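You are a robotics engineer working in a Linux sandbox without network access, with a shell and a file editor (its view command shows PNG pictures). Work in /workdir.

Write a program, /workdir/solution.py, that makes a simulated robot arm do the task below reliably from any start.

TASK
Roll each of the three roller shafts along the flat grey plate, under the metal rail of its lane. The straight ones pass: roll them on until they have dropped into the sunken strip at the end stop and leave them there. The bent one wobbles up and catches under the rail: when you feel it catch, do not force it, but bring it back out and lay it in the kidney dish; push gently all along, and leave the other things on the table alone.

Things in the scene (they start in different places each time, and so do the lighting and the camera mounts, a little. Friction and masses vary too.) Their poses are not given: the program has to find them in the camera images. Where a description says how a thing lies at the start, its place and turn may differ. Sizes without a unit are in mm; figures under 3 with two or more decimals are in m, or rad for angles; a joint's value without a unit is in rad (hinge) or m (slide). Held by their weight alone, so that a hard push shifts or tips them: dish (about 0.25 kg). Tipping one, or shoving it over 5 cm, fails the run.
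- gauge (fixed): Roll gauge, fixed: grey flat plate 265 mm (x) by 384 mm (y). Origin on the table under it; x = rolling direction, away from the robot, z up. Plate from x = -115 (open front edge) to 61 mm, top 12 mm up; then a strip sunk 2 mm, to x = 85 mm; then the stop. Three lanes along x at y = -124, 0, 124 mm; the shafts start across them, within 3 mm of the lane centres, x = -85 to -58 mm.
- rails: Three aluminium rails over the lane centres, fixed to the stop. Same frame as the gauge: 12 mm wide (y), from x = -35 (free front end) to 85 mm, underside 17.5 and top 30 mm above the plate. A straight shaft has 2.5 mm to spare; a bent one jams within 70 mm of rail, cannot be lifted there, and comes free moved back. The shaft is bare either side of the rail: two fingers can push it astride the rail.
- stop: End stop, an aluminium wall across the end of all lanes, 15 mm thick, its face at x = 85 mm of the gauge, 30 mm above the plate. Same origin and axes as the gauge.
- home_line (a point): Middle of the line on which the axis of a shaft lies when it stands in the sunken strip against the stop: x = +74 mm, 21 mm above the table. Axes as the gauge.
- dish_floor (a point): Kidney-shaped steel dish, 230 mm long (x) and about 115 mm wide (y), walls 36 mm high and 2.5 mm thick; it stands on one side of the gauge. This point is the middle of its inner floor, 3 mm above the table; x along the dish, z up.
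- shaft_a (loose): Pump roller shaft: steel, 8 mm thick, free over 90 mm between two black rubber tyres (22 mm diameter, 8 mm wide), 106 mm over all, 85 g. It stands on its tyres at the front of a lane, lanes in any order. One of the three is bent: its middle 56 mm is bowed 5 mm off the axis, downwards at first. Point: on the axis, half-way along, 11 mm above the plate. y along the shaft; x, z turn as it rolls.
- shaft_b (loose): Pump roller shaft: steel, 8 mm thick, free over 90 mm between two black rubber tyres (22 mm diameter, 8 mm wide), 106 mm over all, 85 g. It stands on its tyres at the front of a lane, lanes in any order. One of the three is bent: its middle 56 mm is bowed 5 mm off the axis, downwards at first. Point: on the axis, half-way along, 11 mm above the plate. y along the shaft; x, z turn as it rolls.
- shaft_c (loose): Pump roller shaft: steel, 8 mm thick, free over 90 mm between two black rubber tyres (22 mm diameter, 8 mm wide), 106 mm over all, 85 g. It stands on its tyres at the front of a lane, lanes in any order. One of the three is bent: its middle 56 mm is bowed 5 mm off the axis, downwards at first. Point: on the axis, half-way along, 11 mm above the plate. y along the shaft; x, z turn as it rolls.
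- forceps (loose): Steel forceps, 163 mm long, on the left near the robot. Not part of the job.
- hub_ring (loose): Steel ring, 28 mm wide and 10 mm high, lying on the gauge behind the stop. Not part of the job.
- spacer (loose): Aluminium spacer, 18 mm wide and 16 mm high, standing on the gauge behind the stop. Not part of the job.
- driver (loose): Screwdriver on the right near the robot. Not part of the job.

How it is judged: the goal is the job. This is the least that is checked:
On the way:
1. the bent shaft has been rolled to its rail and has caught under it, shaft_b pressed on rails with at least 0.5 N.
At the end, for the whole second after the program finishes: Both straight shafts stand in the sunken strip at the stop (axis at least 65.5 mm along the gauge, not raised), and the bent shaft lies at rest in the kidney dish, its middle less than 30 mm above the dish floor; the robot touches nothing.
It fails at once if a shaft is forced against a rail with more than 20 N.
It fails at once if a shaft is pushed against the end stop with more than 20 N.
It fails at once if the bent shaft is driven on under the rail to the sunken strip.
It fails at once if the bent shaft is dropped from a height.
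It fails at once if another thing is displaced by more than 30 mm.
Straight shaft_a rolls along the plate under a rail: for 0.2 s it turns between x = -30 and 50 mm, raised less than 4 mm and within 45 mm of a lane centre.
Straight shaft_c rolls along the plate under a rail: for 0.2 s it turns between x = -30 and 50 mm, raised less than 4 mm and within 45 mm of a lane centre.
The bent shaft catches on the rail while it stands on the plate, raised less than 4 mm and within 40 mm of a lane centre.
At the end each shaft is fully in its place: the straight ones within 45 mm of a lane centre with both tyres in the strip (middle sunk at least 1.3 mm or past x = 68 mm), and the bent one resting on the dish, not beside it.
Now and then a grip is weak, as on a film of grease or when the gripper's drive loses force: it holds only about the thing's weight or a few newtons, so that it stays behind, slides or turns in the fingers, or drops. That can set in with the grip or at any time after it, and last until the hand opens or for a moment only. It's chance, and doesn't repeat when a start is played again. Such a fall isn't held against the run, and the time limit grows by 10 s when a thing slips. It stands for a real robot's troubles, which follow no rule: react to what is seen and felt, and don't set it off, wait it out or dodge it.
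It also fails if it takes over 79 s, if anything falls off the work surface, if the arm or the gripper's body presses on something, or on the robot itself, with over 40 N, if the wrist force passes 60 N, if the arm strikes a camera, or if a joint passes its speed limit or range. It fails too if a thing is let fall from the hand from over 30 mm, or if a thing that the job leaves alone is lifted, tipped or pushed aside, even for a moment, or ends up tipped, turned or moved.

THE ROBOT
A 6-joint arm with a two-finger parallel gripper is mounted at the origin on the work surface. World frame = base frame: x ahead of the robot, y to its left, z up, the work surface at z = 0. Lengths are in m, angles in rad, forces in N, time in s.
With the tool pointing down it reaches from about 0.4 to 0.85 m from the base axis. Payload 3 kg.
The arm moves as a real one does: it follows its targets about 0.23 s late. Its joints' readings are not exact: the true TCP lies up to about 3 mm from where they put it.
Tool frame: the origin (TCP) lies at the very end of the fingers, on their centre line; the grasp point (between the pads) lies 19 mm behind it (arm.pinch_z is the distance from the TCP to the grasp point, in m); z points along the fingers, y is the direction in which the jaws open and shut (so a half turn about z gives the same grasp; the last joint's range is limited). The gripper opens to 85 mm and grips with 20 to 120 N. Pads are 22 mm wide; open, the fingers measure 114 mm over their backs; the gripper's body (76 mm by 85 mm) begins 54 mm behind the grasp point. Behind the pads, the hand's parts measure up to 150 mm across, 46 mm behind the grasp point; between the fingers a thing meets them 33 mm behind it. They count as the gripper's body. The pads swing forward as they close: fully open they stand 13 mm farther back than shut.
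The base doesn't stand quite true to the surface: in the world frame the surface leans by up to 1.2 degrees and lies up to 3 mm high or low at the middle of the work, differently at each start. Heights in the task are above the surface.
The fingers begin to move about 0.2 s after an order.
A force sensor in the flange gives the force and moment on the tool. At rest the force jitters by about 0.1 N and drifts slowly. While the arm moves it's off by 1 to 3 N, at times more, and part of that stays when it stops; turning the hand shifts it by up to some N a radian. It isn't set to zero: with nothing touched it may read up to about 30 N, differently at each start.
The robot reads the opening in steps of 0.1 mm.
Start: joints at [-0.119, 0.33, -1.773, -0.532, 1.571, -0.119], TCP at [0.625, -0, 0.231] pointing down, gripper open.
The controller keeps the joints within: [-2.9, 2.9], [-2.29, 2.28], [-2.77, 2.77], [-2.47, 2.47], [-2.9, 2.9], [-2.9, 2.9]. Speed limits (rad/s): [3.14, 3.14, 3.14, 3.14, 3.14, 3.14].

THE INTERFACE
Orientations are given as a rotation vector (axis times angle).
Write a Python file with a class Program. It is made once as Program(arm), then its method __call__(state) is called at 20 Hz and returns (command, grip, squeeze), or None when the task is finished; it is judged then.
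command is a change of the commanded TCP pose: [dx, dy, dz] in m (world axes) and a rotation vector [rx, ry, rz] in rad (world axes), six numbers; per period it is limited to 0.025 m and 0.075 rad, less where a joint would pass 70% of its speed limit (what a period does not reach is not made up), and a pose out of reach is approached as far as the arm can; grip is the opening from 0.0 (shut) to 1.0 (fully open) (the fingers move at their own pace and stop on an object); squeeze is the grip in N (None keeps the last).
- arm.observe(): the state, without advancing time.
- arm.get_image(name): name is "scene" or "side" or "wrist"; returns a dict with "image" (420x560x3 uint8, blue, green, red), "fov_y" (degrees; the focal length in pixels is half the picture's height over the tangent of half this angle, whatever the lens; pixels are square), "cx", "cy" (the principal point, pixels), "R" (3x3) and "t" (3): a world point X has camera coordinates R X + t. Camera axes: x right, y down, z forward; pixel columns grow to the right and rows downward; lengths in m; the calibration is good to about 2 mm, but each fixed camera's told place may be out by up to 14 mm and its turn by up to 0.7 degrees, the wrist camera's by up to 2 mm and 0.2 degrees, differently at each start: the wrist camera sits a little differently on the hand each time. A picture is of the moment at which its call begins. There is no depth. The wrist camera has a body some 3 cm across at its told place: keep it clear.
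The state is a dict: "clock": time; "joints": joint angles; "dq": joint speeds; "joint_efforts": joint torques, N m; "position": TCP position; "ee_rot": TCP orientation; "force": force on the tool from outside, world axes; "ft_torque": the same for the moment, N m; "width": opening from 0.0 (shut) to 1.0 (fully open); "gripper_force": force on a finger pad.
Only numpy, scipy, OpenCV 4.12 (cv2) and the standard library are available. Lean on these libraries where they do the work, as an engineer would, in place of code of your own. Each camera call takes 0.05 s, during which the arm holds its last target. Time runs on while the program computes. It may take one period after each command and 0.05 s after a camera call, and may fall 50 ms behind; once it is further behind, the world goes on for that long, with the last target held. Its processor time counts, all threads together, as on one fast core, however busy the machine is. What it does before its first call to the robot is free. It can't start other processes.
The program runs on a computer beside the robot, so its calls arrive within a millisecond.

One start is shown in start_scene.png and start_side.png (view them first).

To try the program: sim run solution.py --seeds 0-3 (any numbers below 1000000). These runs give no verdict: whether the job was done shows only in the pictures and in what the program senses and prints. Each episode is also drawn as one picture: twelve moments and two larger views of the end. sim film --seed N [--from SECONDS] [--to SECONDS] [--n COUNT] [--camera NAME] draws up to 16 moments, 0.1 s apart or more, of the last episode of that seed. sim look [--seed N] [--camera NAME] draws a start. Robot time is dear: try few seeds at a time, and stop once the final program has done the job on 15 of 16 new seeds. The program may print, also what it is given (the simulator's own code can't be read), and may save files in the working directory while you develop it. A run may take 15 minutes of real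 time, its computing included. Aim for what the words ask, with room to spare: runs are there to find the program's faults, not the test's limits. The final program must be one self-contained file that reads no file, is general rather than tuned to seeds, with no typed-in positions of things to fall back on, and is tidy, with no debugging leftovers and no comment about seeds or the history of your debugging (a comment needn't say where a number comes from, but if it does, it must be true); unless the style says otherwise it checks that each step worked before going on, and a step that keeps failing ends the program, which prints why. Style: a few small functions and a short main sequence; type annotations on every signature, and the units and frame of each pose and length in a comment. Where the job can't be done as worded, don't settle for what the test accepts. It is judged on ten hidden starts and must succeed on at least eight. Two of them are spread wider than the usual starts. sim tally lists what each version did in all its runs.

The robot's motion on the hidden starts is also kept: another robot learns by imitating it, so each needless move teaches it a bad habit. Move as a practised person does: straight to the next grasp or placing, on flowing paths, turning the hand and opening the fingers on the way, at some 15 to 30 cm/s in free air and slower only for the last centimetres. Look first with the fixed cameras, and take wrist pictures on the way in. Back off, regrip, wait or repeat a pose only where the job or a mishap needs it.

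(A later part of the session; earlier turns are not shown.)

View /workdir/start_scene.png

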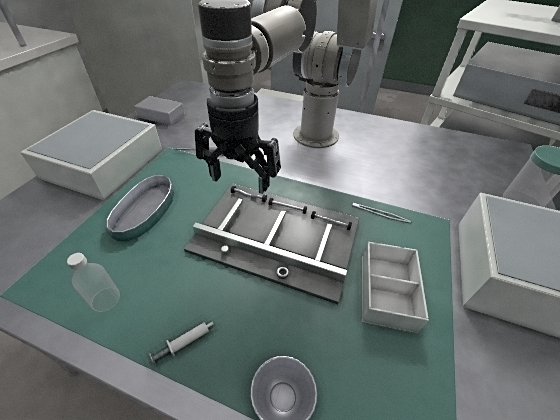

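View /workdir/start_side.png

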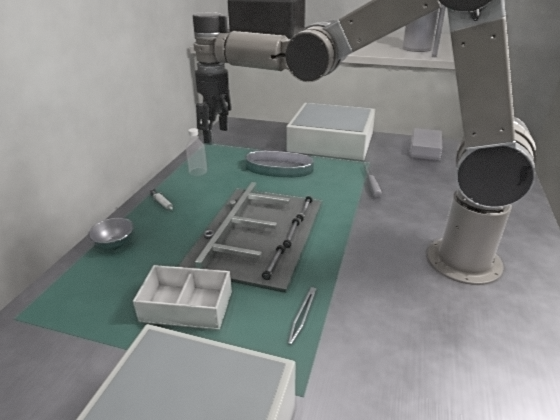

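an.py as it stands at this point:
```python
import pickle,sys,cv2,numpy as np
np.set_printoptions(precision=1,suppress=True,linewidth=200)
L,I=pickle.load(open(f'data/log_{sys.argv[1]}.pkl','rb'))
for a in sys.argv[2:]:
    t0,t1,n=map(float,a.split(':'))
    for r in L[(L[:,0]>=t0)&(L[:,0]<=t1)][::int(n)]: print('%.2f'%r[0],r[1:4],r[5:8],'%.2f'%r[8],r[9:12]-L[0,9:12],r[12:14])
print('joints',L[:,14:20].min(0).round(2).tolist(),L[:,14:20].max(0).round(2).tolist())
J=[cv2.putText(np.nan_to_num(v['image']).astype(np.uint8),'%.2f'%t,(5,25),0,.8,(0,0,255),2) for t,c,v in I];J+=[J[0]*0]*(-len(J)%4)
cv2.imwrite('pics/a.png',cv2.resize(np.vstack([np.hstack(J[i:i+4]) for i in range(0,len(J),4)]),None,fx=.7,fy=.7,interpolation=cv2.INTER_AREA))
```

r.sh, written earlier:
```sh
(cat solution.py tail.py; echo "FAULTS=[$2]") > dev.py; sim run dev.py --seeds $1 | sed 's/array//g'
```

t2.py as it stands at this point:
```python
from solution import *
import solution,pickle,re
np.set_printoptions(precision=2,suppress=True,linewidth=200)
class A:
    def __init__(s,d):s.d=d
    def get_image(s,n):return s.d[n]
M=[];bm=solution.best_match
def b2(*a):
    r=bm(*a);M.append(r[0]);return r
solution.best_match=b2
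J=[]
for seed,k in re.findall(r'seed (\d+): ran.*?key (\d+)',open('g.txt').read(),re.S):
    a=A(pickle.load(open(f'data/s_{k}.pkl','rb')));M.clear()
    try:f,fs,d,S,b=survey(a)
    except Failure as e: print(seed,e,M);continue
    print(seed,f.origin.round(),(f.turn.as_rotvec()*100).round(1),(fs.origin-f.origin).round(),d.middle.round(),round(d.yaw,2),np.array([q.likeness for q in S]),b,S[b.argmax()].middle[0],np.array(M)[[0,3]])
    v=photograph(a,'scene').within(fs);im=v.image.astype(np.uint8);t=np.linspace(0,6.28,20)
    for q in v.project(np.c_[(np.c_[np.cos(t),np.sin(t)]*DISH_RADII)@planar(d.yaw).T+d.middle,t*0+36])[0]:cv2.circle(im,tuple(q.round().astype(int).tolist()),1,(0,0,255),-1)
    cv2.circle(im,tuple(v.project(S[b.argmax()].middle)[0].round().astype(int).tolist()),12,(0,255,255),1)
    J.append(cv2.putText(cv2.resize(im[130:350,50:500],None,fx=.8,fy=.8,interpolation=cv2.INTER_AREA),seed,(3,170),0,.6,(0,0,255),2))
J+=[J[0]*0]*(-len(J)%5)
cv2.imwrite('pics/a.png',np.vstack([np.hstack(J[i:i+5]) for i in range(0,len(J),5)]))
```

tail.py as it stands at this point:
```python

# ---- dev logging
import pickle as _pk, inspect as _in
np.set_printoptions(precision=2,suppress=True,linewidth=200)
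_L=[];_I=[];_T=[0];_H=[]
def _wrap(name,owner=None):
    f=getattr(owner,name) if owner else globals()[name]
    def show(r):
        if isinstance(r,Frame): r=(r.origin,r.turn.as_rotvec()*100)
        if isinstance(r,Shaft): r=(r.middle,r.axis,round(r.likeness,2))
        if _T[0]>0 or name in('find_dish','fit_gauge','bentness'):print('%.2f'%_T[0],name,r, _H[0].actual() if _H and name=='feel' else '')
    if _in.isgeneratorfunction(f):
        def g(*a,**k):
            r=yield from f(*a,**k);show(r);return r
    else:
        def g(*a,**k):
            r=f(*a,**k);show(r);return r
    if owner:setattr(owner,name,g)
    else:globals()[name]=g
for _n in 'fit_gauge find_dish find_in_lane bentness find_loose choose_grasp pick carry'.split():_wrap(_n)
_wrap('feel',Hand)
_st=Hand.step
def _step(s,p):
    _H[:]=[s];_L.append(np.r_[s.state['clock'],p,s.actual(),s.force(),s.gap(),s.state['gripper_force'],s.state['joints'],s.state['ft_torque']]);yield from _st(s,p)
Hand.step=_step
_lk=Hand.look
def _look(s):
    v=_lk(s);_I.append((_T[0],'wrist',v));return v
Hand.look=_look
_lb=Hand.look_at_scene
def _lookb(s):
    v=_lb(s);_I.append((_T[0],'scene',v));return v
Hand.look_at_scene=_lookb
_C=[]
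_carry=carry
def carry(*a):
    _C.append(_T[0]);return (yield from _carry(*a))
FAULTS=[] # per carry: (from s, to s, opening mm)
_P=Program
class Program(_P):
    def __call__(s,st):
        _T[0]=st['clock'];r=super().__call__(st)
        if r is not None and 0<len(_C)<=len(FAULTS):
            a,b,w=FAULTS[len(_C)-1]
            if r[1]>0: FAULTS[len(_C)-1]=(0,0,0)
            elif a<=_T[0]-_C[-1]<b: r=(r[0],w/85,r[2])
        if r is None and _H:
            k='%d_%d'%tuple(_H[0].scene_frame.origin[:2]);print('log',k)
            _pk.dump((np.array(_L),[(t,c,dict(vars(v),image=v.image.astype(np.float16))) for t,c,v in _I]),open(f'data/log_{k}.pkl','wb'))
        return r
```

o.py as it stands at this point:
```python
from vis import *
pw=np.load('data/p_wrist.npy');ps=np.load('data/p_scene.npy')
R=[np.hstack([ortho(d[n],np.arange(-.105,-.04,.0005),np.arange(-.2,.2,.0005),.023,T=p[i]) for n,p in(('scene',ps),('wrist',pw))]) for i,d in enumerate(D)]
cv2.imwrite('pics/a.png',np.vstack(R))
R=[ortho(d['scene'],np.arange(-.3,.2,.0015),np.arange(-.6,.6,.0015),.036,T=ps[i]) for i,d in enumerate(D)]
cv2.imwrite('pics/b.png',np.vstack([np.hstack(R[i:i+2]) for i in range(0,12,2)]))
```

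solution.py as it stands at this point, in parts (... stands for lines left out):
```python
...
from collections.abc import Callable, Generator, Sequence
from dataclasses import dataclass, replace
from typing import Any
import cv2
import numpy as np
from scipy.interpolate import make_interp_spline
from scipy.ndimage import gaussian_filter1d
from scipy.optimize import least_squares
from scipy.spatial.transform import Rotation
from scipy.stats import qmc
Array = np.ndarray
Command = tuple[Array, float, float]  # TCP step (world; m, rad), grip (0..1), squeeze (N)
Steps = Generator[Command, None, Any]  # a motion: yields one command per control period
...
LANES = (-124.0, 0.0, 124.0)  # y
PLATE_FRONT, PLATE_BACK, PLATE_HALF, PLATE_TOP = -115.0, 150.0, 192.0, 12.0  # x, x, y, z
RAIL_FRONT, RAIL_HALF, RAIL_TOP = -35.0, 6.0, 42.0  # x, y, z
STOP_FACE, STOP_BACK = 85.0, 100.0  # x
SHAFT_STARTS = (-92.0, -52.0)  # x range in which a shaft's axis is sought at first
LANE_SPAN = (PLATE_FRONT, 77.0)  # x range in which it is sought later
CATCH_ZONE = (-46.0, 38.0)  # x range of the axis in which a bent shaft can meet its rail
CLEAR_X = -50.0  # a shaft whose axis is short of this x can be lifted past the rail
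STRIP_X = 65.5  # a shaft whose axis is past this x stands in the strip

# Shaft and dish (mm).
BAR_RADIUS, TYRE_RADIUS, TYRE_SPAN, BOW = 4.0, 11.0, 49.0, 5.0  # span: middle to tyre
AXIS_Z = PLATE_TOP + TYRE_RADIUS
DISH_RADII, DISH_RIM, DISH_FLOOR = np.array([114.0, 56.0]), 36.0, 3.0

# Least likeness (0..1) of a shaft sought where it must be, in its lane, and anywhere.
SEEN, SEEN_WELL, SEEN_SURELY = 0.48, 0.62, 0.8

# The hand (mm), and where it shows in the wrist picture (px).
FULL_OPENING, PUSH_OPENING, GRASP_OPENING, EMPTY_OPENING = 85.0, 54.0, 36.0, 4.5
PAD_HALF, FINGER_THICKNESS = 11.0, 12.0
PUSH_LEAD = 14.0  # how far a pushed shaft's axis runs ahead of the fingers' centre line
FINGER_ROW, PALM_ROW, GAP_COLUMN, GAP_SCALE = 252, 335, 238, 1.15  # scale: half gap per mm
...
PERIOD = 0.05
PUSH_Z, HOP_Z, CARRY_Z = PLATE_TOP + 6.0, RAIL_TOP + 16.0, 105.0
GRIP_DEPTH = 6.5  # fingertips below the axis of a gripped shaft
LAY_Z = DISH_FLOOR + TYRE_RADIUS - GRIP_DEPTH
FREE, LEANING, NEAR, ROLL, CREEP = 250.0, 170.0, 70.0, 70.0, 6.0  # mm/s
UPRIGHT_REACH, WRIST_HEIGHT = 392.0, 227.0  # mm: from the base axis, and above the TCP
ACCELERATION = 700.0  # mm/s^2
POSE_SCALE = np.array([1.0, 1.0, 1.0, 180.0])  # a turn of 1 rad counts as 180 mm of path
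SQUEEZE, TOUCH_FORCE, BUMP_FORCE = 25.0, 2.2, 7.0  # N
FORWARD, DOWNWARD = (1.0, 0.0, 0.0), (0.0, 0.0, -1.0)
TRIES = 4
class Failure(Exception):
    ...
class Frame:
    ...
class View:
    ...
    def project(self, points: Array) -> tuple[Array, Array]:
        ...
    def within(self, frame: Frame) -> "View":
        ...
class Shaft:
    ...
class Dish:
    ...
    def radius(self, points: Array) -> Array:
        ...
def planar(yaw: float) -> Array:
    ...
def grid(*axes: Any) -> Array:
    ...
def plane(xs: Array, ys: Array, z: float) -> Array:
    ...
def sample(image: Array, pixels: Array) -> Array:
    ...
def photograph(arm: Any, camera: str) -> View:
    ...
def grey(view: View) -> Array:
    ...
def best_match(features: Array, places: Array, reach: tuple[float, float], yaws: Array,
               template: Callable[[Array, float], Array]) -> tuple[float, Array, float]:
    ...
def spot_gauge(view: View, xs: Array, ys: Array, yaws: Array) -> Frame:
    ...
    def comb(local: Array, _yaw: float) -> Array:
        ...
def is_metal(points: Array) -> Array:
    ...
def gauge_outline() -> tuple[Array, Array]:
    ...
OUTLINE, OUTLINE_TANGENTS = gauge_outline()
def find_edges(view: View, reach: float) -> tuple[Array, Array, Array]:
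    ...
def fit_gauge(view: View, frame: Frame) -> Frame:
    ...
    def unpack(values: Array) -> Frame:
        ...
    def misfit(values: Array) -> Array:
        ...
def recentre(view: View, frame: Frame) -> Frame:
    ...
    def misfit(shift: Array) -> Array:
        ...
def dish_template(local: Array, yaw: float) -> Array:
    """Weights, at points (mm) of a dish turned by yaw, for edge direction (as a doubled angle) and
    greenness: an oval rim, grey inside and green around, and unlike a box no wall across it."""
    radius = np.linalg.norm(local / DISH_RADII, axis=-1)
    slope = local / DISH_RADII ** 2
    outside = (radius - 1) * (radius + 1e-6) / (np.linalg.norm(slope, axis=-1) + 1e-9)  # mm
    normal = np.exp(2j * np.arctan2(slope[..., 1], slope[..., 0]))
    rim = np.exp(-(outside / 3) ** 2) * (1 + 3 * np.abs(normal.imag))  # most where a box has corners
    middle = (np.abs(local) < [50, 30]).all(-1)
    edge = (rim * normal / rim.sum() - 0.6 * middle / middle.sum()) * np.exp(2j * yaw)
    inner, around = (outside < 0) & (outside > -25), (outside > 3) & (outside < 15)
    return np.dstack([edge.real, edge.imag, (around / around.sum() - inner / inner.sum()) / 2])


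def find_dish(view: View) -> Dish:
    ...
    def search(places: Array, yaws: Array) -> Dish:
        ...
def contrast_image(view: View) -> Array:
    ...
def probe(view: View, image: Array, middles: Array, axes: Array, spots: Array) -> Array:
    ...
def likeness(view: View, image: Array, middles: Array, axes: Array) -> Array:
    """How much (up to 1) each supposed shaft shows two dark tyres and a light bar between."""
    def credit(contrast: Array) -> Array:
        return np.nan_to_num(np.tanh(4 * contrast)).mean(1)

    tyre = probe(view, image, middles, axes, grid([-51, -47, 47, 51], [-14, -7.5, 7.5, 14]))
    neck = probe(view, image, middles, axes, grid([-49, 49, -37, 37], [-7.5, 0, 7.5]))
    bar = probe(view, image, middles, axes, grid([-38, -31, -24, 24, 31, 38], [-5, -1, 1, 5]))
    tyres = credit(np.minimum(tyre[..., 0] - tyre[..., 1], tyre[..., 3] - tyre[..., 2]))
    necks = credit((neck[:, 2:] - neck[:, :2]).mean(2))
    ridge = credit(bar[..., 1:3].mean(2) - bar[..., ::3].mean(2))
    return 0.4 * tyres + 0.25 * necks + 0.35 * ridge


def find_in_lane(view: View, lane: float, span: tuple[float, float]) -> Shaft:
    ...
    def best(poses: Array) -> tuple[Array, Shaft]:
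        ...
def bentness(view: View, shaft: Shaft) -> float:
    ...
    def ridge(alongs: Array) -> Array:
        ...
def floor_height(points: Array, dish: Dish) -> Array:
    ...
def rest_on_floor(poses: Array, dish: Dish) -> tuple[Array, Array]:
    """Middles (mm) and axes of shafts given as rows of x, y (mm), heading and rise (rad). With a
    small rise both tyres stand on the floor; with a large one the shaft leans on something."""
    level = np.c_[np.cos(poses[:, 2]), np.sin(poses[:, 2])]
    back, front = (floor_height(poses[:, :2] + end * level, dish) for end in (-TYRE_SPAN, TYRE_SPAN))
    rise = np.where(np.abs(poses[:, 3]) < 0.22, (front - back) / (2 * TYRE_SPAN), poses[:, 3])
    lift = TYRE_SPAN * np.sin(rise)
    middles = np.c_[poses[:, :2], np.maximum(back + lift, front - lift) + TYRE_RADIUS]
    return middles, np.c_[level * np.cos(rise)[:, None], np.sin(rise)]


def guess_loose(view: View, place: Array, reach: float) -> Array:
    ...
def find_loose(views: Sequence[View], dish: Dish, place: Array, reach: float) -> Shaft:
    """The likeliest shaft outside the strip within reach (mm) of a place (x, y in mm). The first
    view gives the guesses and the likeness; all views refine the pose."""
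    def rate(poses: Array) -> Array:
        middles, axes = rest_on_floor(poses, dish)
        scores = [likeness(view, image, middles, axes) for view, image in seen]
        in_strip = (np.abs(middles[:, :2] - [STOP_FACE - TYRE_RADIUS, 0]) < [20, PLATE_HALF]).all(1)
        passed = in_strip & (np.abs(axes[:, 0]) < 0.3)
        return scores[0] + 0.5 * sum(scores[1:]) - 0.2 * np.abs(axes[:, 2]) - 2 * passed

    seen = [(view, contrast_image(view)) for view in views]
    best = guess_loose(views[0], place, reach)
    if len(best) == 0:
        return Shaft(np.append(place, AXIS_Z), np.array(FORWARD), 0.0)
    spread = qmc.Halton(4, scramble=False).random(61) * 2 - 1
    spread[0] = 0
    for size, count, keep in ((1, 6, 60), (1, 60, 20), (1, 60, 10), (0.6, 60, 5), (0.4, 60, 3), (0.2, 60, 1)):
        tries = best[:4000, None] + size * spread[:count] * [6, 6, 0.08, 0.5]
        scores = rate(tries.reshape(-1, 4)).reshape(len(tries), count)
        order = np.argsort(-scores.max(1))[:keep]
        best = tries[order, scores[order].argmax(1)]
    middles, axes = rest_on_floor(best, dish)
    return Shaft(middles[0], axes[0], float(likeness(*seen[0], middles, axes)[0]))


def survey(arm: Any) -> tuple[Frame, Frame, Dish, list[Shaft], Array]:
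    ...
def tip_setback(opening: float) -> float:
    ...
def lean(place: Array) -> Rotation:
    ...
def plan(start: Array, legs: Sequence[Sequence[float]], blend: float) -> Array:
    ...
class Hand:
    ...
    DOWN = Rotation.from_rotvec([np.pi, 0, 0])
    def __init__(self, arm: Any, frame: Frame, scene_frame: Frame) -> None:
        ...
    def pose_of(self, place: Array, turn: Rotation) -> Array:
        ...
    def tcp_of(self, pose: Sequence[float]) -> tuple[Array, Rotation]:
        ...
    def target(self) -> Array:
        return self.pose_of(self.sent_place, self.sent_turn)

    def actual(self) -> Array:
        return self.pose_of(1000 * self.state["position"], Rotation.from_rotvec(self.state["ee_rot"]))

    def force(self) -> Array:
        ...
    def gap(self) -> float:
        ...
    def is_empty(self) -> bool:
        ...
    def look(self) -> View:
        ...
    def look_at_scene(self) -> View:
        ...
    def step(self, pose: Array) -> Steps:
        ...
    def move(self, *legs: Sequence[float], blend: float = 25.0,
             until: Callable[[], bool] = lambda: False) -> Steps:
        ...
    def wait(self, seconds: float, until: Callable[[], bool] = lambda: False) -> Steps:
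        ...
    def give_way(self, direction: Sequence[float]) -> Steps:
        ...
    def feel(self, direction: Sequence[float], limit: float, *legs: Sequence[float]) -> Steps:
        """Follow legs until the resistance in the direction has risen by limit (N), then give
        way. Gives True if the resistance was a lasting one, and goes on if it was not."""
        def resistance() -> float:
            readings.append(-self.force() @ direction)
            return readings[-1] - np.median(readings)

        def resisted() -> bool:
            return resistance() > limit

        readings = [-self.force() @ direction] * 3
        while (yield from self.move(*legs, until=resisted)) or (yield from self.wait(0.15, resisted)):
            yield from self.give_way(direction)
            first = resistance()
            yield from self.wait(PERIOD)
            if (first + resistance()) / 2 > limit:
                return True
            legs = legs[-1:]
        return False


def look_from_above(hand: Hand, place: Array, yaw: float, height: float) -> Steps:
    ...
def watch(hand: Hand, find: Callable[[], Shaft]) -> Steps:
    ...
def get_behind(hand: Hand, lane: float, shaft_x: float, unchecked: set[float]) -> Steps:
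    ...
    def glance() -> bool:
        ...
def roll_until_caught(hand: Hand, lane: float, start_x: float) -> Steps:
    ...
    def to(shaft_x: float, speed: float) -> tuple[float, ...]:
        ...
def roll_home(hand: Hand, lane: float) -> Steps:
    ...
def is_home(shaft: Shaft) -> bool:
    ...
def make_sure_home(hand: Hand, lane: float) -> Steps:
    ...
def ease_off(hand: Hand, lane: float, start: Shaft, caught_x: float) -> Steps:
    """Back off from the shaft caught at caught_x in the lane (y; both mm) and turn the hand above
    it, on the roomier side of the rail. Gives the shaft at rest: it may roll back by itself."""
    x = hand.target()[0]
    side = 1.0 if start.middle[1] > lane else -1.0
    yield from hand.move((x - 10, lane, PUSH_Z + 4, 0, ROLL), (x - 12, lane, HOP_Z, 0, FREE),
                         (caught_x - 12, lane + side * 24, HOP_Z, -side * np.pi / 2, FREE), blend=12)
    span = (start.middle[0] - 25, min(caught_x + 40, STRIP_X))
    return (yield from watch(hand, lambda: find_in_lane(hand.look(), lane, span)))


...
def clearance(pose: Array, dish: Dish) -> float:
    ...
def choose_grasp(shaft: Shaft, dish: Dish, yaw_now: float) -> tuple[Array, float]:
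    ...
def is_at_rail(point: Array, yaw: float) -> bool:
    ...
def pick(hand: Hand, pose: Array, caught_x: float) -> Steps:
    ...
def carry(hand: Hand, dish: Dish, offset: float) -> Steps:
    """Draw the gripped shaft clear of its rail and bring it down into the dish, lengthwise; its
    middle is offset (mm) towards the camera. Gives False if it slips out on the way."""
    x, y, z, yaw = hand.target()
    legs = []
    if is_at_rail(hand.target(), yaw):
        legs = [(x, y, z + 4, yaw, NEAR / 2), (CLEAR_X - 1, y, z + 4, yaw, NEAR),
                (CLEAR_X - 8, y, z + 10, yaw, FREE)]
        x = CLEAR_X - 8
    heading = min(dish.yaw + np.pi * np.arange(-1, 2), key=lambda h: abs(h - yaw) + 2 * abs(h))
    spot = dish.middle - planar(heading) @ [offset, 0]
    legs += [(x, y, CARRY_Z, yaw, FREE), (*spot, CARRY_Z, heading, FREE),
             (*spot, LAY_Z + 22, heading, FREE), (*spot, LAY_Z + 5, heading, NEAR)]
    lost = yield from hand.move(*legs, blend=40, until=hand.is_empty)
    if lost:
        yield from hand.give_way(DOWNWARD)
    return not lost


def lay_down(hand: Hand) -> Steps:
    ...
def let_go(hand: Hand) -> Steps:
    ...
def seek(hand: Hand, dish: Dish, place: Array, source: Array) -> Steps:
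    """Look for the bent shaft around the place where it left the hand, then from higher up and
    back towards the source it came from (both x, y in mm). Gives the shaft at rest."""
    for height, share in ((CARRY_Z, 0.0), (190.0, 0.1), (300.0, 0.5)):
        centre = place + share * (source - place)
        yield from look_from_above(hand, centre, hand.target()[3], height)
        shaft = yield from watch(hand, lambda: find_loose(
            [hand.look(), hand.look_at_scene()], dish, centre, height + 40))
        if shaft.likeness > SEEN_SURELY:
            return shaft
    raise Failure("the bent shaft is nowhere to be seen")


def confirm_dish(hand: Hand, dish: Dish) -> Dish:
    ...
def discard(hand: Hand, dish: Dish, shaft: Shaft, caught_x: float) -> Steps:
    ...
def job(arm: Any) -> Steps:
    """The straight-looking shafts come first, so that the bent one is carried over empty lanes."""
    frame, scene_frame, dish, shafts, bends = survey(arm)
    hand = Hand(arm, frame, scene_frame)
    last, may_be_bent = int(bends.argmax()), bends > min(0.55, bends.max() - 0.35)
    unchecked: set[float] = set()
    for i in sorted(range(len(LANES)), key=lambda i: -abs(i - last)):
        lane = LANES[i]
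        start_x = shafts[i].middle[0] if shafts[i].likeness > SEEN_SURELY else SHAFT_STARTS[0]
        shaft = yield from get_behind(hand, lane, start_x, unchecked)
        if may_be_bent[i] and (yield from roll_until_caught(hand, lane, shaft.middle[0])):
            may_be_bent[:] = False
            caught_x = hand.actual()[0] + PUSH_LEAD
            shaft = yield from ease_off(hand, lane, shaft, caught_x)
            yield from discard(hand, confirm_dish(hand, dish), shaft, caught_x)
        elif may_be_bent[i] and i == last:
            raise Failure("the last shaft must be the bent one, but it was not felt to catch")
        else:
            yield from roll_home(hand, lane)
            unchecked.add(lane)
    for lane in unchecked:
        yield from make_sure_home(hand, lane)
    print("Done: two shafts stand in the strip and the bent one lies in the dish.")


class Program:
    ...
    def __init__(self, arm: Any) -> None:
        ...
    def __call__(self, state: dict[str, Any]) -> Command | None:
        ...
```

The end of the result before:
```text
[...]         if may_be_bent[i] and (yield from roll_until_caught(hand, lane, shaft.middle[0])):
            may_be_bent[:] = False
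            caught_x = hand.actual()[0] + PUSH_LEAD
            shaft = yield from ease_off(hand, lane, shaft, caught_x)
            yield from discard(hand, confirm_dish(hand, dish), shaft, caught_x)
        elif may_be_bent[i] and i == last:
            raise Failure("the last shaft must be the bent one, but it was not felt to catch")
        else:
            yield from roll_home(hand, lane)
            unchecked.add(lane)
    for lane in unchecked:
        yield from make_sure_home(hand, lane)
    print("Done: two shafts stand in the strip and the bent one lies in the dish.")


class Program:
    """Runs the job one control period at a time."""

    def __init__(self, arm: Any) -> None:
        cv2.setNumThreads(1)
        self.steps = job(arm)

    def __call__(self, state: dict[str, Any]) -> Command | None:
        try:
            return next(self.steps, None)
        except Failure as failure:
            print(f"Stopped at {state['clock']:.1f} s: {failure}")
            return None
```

```bash
cd /workdir; python3 - <<'E'
s=open('solution.py').read()
def rep(a,b):
    global s
    assert a in s,a
    s=s.replace(a,b)
rep("  # most where a box has corners","  # most at a box's corners")
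rep("    back, front = (floor_height(poses[:, :2] + end * level, dish) for end in (-TYRE_SPAN, TYRE_SPAN))","    back, front = (floor_height(poses[:, :2] + end * TYRE_SPAN * level, dish) for end in (-1, 1))")
rep("(1, 60, 10), (0.6, 60, 5),","(1, 60, 10),\n                              (0.6, 60, 5),")
rep('''        return self.pose_of(1000 * self.state["position"], Rotation.from_rotvec(self.state["ee_rot"]))''','''        """The measured pose."""
        turn = Rotation.from_rotvec(self.state["ee_rot"])
        return self.pose_of(1000 * self.state["position"], turn)''')
rep('''        return self.pose_of(self.sent_place''','''        """The commanded pose."""
        return self.pose_of(self.sent_place''')
rep("while (yield from self.move(*legs, until=resisted)) or (yield from self.wait(0.15, resisted)):","while ((yield from self.move(*legs, until=resisted))\n               or (yield from self.wait(0.15, until=resisted))):")
rep('''    yield from hand.move((x - 10, lane, PUSH_Z + 4, 0, ROLL), (x - 12, lane, HOP_Z, 0, FREE),
                         (caught_x - 12, lane + side * 24, HOP_Z, -side * np.pi / 2, FREE), blend=12)''','''    above = (caught_x - 12, lane + side * 24, HOP_Z, -side * np.pi / 2, FREE)
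    yield from hand.move((x - 10, lane, PUSH_Z + 4, 0, ROLL), (x - 12, lane, HOP_Z, 0, FREE), above,
                         blend=12)''')
rep('''            shaft = yield from ease_off(''','''            print(f"The shaft of the lane at y = {lane:.0f} mm caught at x = {caught_x:.0f} mm.")
            shaft = yield from ease_off(''')
open('solution.py','w').write(s)
E
awk 'length>100{print FNR": "length}' solution.py; python3 -c "import solution" && sim run solution.py --seeds 200-207
```

```text
seed 200: ran (24.42 s, 0.12 s of it while the program computed)
  peaks (forces smoothed over 0.04 s; joint_speed as a share of its limit): {'wrist_N': 6.5, 'joint_speed': 0.44}
  printed:
    The shaft of the lane at y = 124 mm caught at x = -36 mm.
    Done: two shafts stand in the strip and the bent one lies in the dish.
seed 201: ran (24.1 s, 0.15 s of it while the program computed)
  peaks (forces smoothed over 0.04 s; joint_speed as a share of its limit): {'wrist_N': 7.95, 'joint_speed': 0.44}
  printed:
    The shaft of the lane at y = -124 mm caught at x = -39 mm.
    Done: two shafts stand in the strip and the bent one lies in the dish.
seed 202: ran (24.86 s, 0.16 s of it while the program computed)
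  peaks (forces smoothed over 0.04 s; joint_speed as a share of its limit): {'wrist_N': 8.78, 'joint_speed': 0.44}
  printed:
    The shaft of the lane at y = 124 mm caught at x = -37 mm.
    Done: two shafts stand in the strip and the bent one lies in the dish.
seed 203: ran (25.08 s, 0.13 s of it while the program computed)
  peaks (forces smoothed over 0.04 s; joint_speed as a share of its limit): {'wrist_N': 7.81, 'joint_speed': 0.44}
  printed:
    The shaft of the lane at y = 124 mm caught at x = -37 mm.
    Done: two shafts stand in the strip and the bent one lies in the dish.
seed 204: ran (24.6 s, 0.15 s of it while the program computed)
  peaks (forces smoothed over 0.04 s; joint_speed as a share of its limit): {'wrist_N': 8.14, 'joint_speed': 0.44}
  printed:
    The shaft of the lane at y = -124 mm caught at x = -39 mm.
    Done: two shafts stand in the strip and the bent one lies in the dish.
seed 205: ran (24.22 s, 0.17 s of it while the program computed)
  peaks (forces smoothed over 0.04 s; joint_speed as a share of its limit): {'wrist_N': 5.83, 'joint_speed': 0.45}
  printed:
    The shaft of the lane at y = -124 mm caught at x = -39 mm.
    Done: two shafts stand in the strip and the bent one lies in the dish.
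seed 206: ran (25.7 s, 0.15 s of it while the program computed)
  peaks (forces smoothed over 0.04 s; joint_speed as a share of its limit): {'wrist_N': 6.85, 'joint_speed': 0.44}
  printed:
    The shaft of the lane at y = 0 mm caught at x = -32 mm.
    Done: two shafts stand in the strip and the bent one lies in the dish.
seed 207: ran (24.14 s, 0.14 s of it while the program computed)
  peaks (forces smoothed over 0.04 s; joint_speed as a share of its limit): {'wrist_N': 6.6, 'joint_speed': 0.45}
  printed:
    The shaft of the lane at y = -124 mm caught at x = -37 mm.
    Done: two shafts stand in the strip and the bent one lies in the dish.
seed 200 drawn, picture: /workdir/pics/film_75_200.png
seed 201 drawn, picture: /workdir/pics/film_75_201.png
seed 202 drawn, picture: /workdir/pics/film_75_202.png
seed 203 drawn, picture: /workdir/pics/film_75_203.png
seed 204 drawn, picture: /workdir/pics/film_75_204.png
seed 205 drawn, picture: /workdir/pics/film_75_205.png
seed 206 drawn, picture: /workdir/pics/film_75_206.png
seed 207 drawn, picture: /workdir/pics/film_75_207.png
8 run
```

```bash
cd /workdir; sh r.sh 129 | tee o.txt | grep -vE "fit_gauge|bentness"; t=$(grep "pick True" o.txt | head -1| awk '{print $1}'); python3 an.py $(grep "  log" o.txt | awk '{print $2}') $(python3 -c "print(f'{$t-.4}:{$t+1.4}:2')")
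cat > e.py <<'E'
import cv2,sys,numpy as np
J=[cv2.putText(cv2.resize(cv2.imread(f)[675:],None,fx=.75,fy=.75,interpolation=cv2.INTER_AREA),f[-7:-4],(5,50),0,1,(0,0,255),2) for f in sys.argv[1:]]
cv2.imwrite('pics/e.png',np.vstack([np.hstack(J[i:i+2]) for i in range(0,len(J),2)]))
E
python3 e.py pics/film_75_20*.png
```

View /workdir/pics/e.png

```text
seed 129: ran (26.17 s, 0.28 s of it while the program computed)
  peaks (forces smoothed over 0.04 s; joint_speed as a share of its limit): {'wrist_N': 7.16, 'joint_speed': 0.45}
  printed:
    0.00 find_dish Dish(middle=([-100. , -373.5]), yaw=-0.15707963267948966, likeness=1.0823431015014648) 
    2.12 find_in_lane (([-62.  , 128.33,  23.  ]), ([0.01, 1.  , 0.  ]), 0.96) 
    4.77 feel False [ 51.54 124.92  18.53   0.  ]
    5.22 find_in_lane (([ 73.5 , 127.67,  23.  ]), ([-0.,  1.,  0.]), 0.94) 
    6.37 find_in_lane (([-60.,   2.,  23.]), ([-0.03,  1.  ,  0.  ]), 0.94) 
    8.92 feel False [51.68  0.04 18.54 -0.  ]
    9.37 find_in_lane (([73.5 ,  4.33, 23.  ]), ([-0.,  1.,  0.]), 0.95) 
    10.57 find_in_lane (([ -83.  , -120.33,   23.  ]), ([-0.05,  1.  ,  0.  ]), 0.92) 
    13.72 feel True [ -53.47 -124.27   19.14    0.  ]
    The shaft of the lane at y = -124 mm caught at x = -39 mm.
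    15.57 find_in_lane (([ -37.5, -121. ,   23. ]), ([-0.01,  1.  ,  0.  ]), 0.88) 
    15.72 find_in_lane (([ -37.  , -121.67,   23.  ]), ([-0.,  1.,  0.]), 0.9) 
    15.72 choose_grasp (([-37.  , -99.67,  16.5 ,  -1.57]), 22.0) 
    16.67 feel False [-54.79 -98.87  23.88  -1.57]
    17.27 pick True 
    19.97 carry True 
    20.97 feel True [-121.25 -370.66    8.31   -0.16]
    22.12 find_loose (([-103.31, -403.33,   14.  ]), ([1.  , 0.06, 0.  ]), 0.69) 
    22.32 find_loose (([-102.79, -403.35,   14.  ]), ([ 1.  , -0.03,  0.  ]), 0.79) 
    23.17 find_loose (([-102.77, -403.55,   14.  ]), ([ 1.  , -0.04,  0.  ]), 0.77) 
    23.37 find_loose (([-103.38, -402.41,   14.  ]), ([ 1.  , -0.01,  0.  ]), 0.73) 
    24.47 find_loose (([-104.96, -401.6 ,   14.  ]), ([-1.,  0.,  0.]), 0.72) 
    24.67 find_loose (([-102.92, -401.82,   14.  ]), ([-1.  ,  0.01,  0.  ]), 0.74) 
    Stopped at 24.7 s: the bent shaft is nowhere to be seen
    log 524_0
seed 129 drawn, picture: /workdir/pics/film_76_129.png
1 run
16.92 [-54.  -99.7  16.7] [-54.  -99.6  17.4] -1.57 [-1.9  1.8  1.4] [52.2  0. ]
17.02 [-54.  -99.7  16.7] [-53.9 -99.7  17.4] -1.57 [-1.6  1.4  0.8] [37.4  0. ]
17.12 [-54.  -99.7  16.7] [-53.8 -99.7  17.3] -1.57 [-1.9  1.6  0.8] [22.4  0. ]
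17.22 [-54.  -99.7  16.7] [-53.8 -99.7  17.3] -1.57 [-3.5  0.9  1. ] [ 7.6 13.4]
17.32 [-54.  -99.7  20.2] [-53.8 -99.8  17.3] -1.57 [-1.3  2.2  0.6] [ 6.6 28.2]
17.42 [-54.  -99.7  30.4] [-53.8 -99.8  17.3] -1.57 [-1.4  1.9  0.6] [ 6.6 28.2]
17.52 [-54.  -99.7  47.4] [ -53.2 -100.    19. ] -1.57 [-1.4  1.6 -0.1] [ 6.6 28.1]
17.62 [-54.  -99.8  70.7] [ -52.4 -100.3   26.4] -1.57 [-2.3  1.  -1.6] [ 6.6 28.1]
17.72 [ -55.3 -104.9   91.9] [ -50.9 -100.9   40. ] -1.57 [-2.   0.9 -1.1] [ 6.6 28.1]
17.82 [ -58.4 -117.2  103.1] [ -50.7 -100.8   58. ] -1.57 [-0.7  1.8 -0.1] [ 6.6 28.1]
17.92 [ -62.8 -134.6  105. ] [ -52.7 -101.1   75.4] -1.55 [-1.2  2.  -1.6] [ 6.6 28.1]
18.02 [ -67.2 -152.3  105. ] [ -54.7 -108.7   89.5] -1.50 [-1.4  2.6  0. ] [ 6.6 28.1]
18.12 [ -71.6 -170.   105. ] [ -58.  -121.5   97.6] -1.43 [-1.2  1.7  0.7] [ 6.6 28.1]
18.22 [ -76.  -187.6  105. ] [ -61.9 -137.   101.2] -1.35 [-0.9  1.6 -0. ] [ 6.6 28.1]
18.32 [ -80.5 -205.3  105. ] [ -66.  -153.8  102.9] -1.26 [-1.7  1.9 -0.6] [ 6.6 28.1]
18.42 [ -84.9 -223.   105. ] [ -69.7 -171.5  105.3] -1.17 [-1.5  2.3 -0.9] [ 6.6 28.1]
18.52 [ -89.3 -240.6  105. ] [ -73.3 -189.5  107.8] -1.08 [-0.9  1.6  0. ] [ 6.6 28.1]
18.62 [ -93.7 -258.3  105. ] [ -77.5 -207.3  108.3] -0.99 [-1.1  0.5 -1. ] [ 6.6 28.1]
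joints [-0.87, -0.19, -2.59, -1.72, 1.57, -0.82] [0.11, 0.77, -1.77, -0.37, 1.59, 1.11]
```

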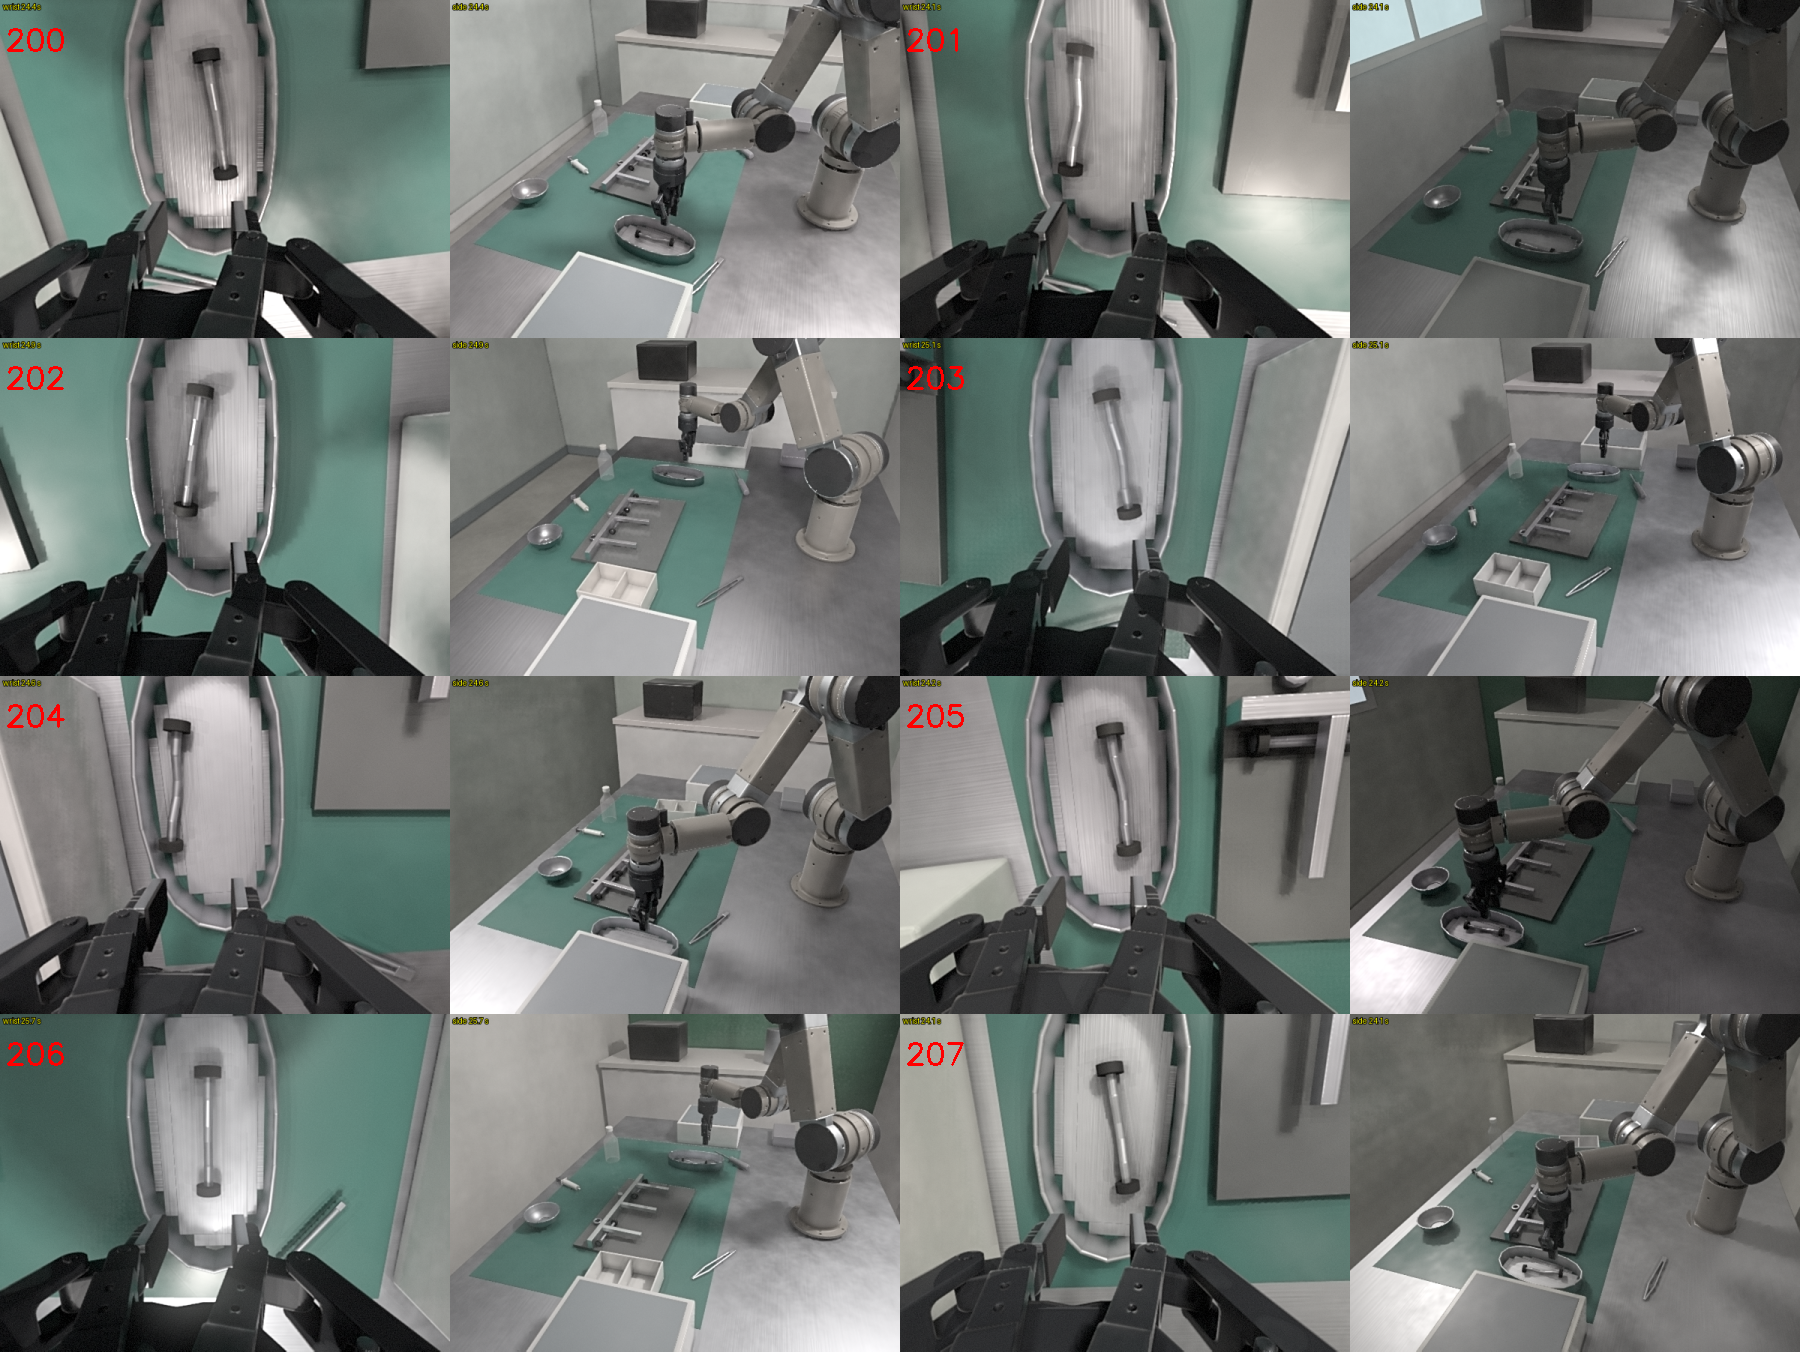

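```bash
cd /workdir; python3 - <<'E'
s=open('solution.py').read()
def rep(a,b):
    global s
    assert a in s,a
    s=s.replace(a,b)
rep("    return 0.4 * tyres + 0.25 * necks + 0.35 * ridge","    ridge = np.maximum(ridge, -0.5 * ridge)  # on a glaring floor the bar looks dark instead\n    return 0.4 * tyres + 0.25 * necks + 0.35 * ridge")
rep("        if shaft.likeness > SEEN_SURELY:\n            return shaft","        if shaft.likeness > (SEEN_WELL if dish.radius(shaft.middle) < 0.7 else SEEN_SURELY):\n            return shaft")
rep("sought where it must be, in its lane, and anywhere.","sought where it must be, in its lane or the dish, and anywhere.")
rep('''    spot = dish.middle - planar(heading) @ [offset, 0]
''','''    inwards = [0, -5 * np.sign(dish.middle[1])]  # more room for the hand beyond the dish
    spot = dish.middle + inwards - planar(heading) @ [offset, 0]
''')
open('solution.py','w').write(s)
E
cat > t4.py <<'E'
from solution import *
import pickle
np.set_printoptions(precision=2,suppress=True)
J=[]
for k,m,y in[('524_0',(-100,-373.5),-.157),('529_-23',(42.5,-305),.05),('616_-91',(-155,322),0),('508_55',(85,312),-.157),('490_-29',(62,402),.2)]:
    L,I=pickle.load(open(f'data/log_{k}.pkl','rb'));d=Dish(np.array(m,float),y,1)
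    V=lambda v:View(**dict(v,image=v['image'].astype(np.float32)))
    for (t,c,v),(_,c2,v2) in zip(I,I[1:]):
        if c2=='scene':
            q=find_loose([V(v),V(v2)],d,d.middle,190);print(k,round(t,1),q.middle,round(q.likeness,2),d.radius(q.middle).round(2))
            if k=='524_0':J.append(np.nan_to_num(v['image']).astype(np.uint8))
cv2.imwrite('pics/b.png',np.hstack(J[1::2]))
E
python3 t4.py; python3 t2.py | awk '{print}' | cut -c1-200 | grep -oE "^[0-9]+|\[[^]]*\] \[[^]]*\] -[0-9.]+ \[[^]]*\]$" | paste - - 
```

View /workdir/pics/b.png

```text
524_0 22.1 [-102.19 -398.2    14.  ] 0.74 0.44
524_0 22.3 [-103.2  -402.93   14.  ] 0.8 0.53
524_0 23.2 [-103.12 -403.12   14.  ] 0.79 0.53
524_0 23.4 [-104.19 -402.17   14.  ] 0.73 0.52
524_0 24.5 [-104.84 -401.42   14.  ] 0.73 0.51
524_0 24.7 [-104.9  -401.28   14.  ] 0.69 0.5
529_-23 28.0 [  72.03 -253.42   12.5 ] 0.67 0.94
529_-23 28.2 [  68.73 -224.18   11.  ] 0.7 1.44
529_-23 28.4 [  15.54 -223.24   11.  ] 0.71 1.5
529_-23 28.6 [  -5.28 -226.83   29.51] 0.57 1.49
529_-23 28.8 [  15.26 -223.27   11.  ] 0.71 1.5
529_-23 29.0 [  15.6  -223.48   11.  ] 0.67 1.49
529_-23 29.2 [  15.94 -223.36   11.  ] 0.69 1.49
529_-23 30.0 [  -5.5  -229.07   28.78] 0.96 1.45
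529_-23 30.2 [  -4.51 -228.33   28.6 ] 0.98 1.46
529_-23 37.2 [  70.05 -251.62   11.  ] 0.7 0.96
529_-23 37.4 [  70.38 -253.41   11.  ] 0.61 0.93
529_-23 37.6 [  72.04 -251.85   11.  ] 0.67 0.96
529_-23 38.4 [  -4.15 -226.56   28.78] 0.99 1.49
529_-23 38.6 [  -4.46 -226.17   28.04] 0.99 1.5
529_-23 44.0 [  41.45 -304.16   14.  ] 0.92 0.02
529_-23 44.2 [  41.23 -304.34   14.  ] 0.94 0.02
616_-91 20.1 [-103.7   208.89   17.01] 0.95 2.07
616_-91 20.3 [-103.65  208.86   17.01] 0.95 2.07
616_-91 26.1 [-157.4  319.9   14. ] 0.97 0.04
616_-91 26.3 [-158.04  319.81   14.  ] 0.96 0.05
508_55 22.9 [ 88.46 313.33  14.  ] 0.88 0.04
508_55 23.1 [ 88.55 313.33  14.  ] 0.89 0.04
490_-29 22.7 [ 60.12 401.76  14.  ] 0.89 0.02
490_-29 22.9 [ 60.88 402.09  14.  ] 0.92 0.01
100	[0.9  0.89 0.94] [0.2 0.1 1. ] -62.0 [56.59  0.98]
101	[0.97 0.98 0.98] [0.   1.   0.05] -61.0 [57.91  1.1 ]
102	[0.98 0.98 0.97] [0.95 0.1  0.3 ] -67.5 [56.81  0.96]
103	[0.97 0.9  0.94] [0.1  1.   0.05] -67.5 [58.24  0.91]
104	[0.97 0.98 0.98] [0.95 0.1  0.  ] -68.0 [60.89  0.98]
105	[0.93 0.96 0.98] [0.1 0.  0.9] -77.0 [54.54  0.87]
106	[0.94 0.97 0.98] [0.65 0.   0.  ] -61.0 [63.98  0.77]
107	[0.95 0.97 0.95] [0.05 1.   0.1 ] -83.5 [58.42  1.01]
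108	[0.97 0.99 0.99] [0.05 0.9  0.  ] -75.0 [59.75  0.84]
109	[0.98 0.96 0.9 ] [0.05 1.   0.1 ] -72.5 [56.67  0.86]
110	[0.98 0.97 0.98] [0.95 0.05 0.1 ] -86.5 [58.2   0.82]
111	[0.88 0.97 0.97] [0.15 1.   0.1 ] -81.0 [56.88  1.12]
112	[0.93 0.96 0.98] [0.85 0.05 0.  ] -61.5 [51.34  0.93]
113	[0.94 0.97 0.93] [0.1  0.05 0.95] -75.5 [64.42  1.12]
114	[0.92 0.93 0.94] [0.05 0.05 0.9 ] -71.5 [49.1   1.06]
115	[0.92 0.96 0.97] [0.   0.85 0.  ] -82.5 [59.52  0.9 ]
116	[0.96 0.97 0.95] [0.05 0.95 0.  ] -77.5 [59.26  1.03]
117	[0.98 0.97 0.93] [0.05 0.9  0.1 ] -84.0 [48.95  1.  ]
118	[0.9  0.91 0.91] [0.1 0.  1. ] -72.5 [57.85  1.08]
119	[0.97 0.96 0.98] [0.05 1.   0.05] -73.0 [60.2   1.16]
120	[0.97 0.97 0.94] [1.   0.25 0.  ] -79.5 [59.46  0.86]
121	[0.93 0.96 0.98] [0.15 0.95 0.05] -82.0 [62.79  0.96]
122	[0.92 0.93 0.95] [0.1  0.9  0.05] -63.0 [56.53  0.83]
123	[0.91 0.95 0.96] [0.95 0.05 0.  ] -66.5 [54.86  0.91]
124	[0.98 0.97 0.97] [0.05 0.05 1.  ] -69.0 [59.7   0.93]
125	[0.91 0.91 0.95] [0.1  0.85 0.05] -77.5 [58.09  0.89]
126	[0.98 0.96 0.97] [0.05 0.   0.95] -84.5 [55.4   1.06]
127	[0.97 0.96 0.95] [0.9 0.  0. ] -62.5 [49.24  0.82]
128	[0.97 0.96 0.97] [1.   0.05 0.  ] -65.5 [58.98  1.19]
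129	[0.89 0.97 0.89] [1.  0.2 0. ] -90.0 [58.39  1.08]
130	[0.88 0.9  0.92] [0.1  0.05 0.95] -66.0 [59.63  0.77]
131	[0.92 0.91 0.91] [0.05 1.   0.05] -72.0 [50.34  0.97]
132	[0.95 0.95 0.94] [0.8  0.2  0.05] -82.5 [64.07  0.94]
133	[0.95 0.93 0.95] [0.  0.2 1. ] -70.5 [56.63  1.1 ]
134	[0.97 0.97 0.93] [0.9 0.  0.2] -86.5 [56.59  1.04]
135	[0.88 0.89 0.87] [0.   0.15 1.  ] -81.5 [62.18  1.  ]
136	[0.94 0.98 0.95] [0.1  0.05 0.8 ] -64.0 [62.74  1.1 ]
137	[0.99 0.99 0.99] [0.  0.9 0. ] -85.5 [55.97  1.06]
138	[0.92 0.92 0.95] [0.  0.  0.9] -65.0 [59.09  0.93]
139	[0.87 0.93 0.97] [0.05 0.2  0.9 ] -61.5 [62.97  1.01]
```

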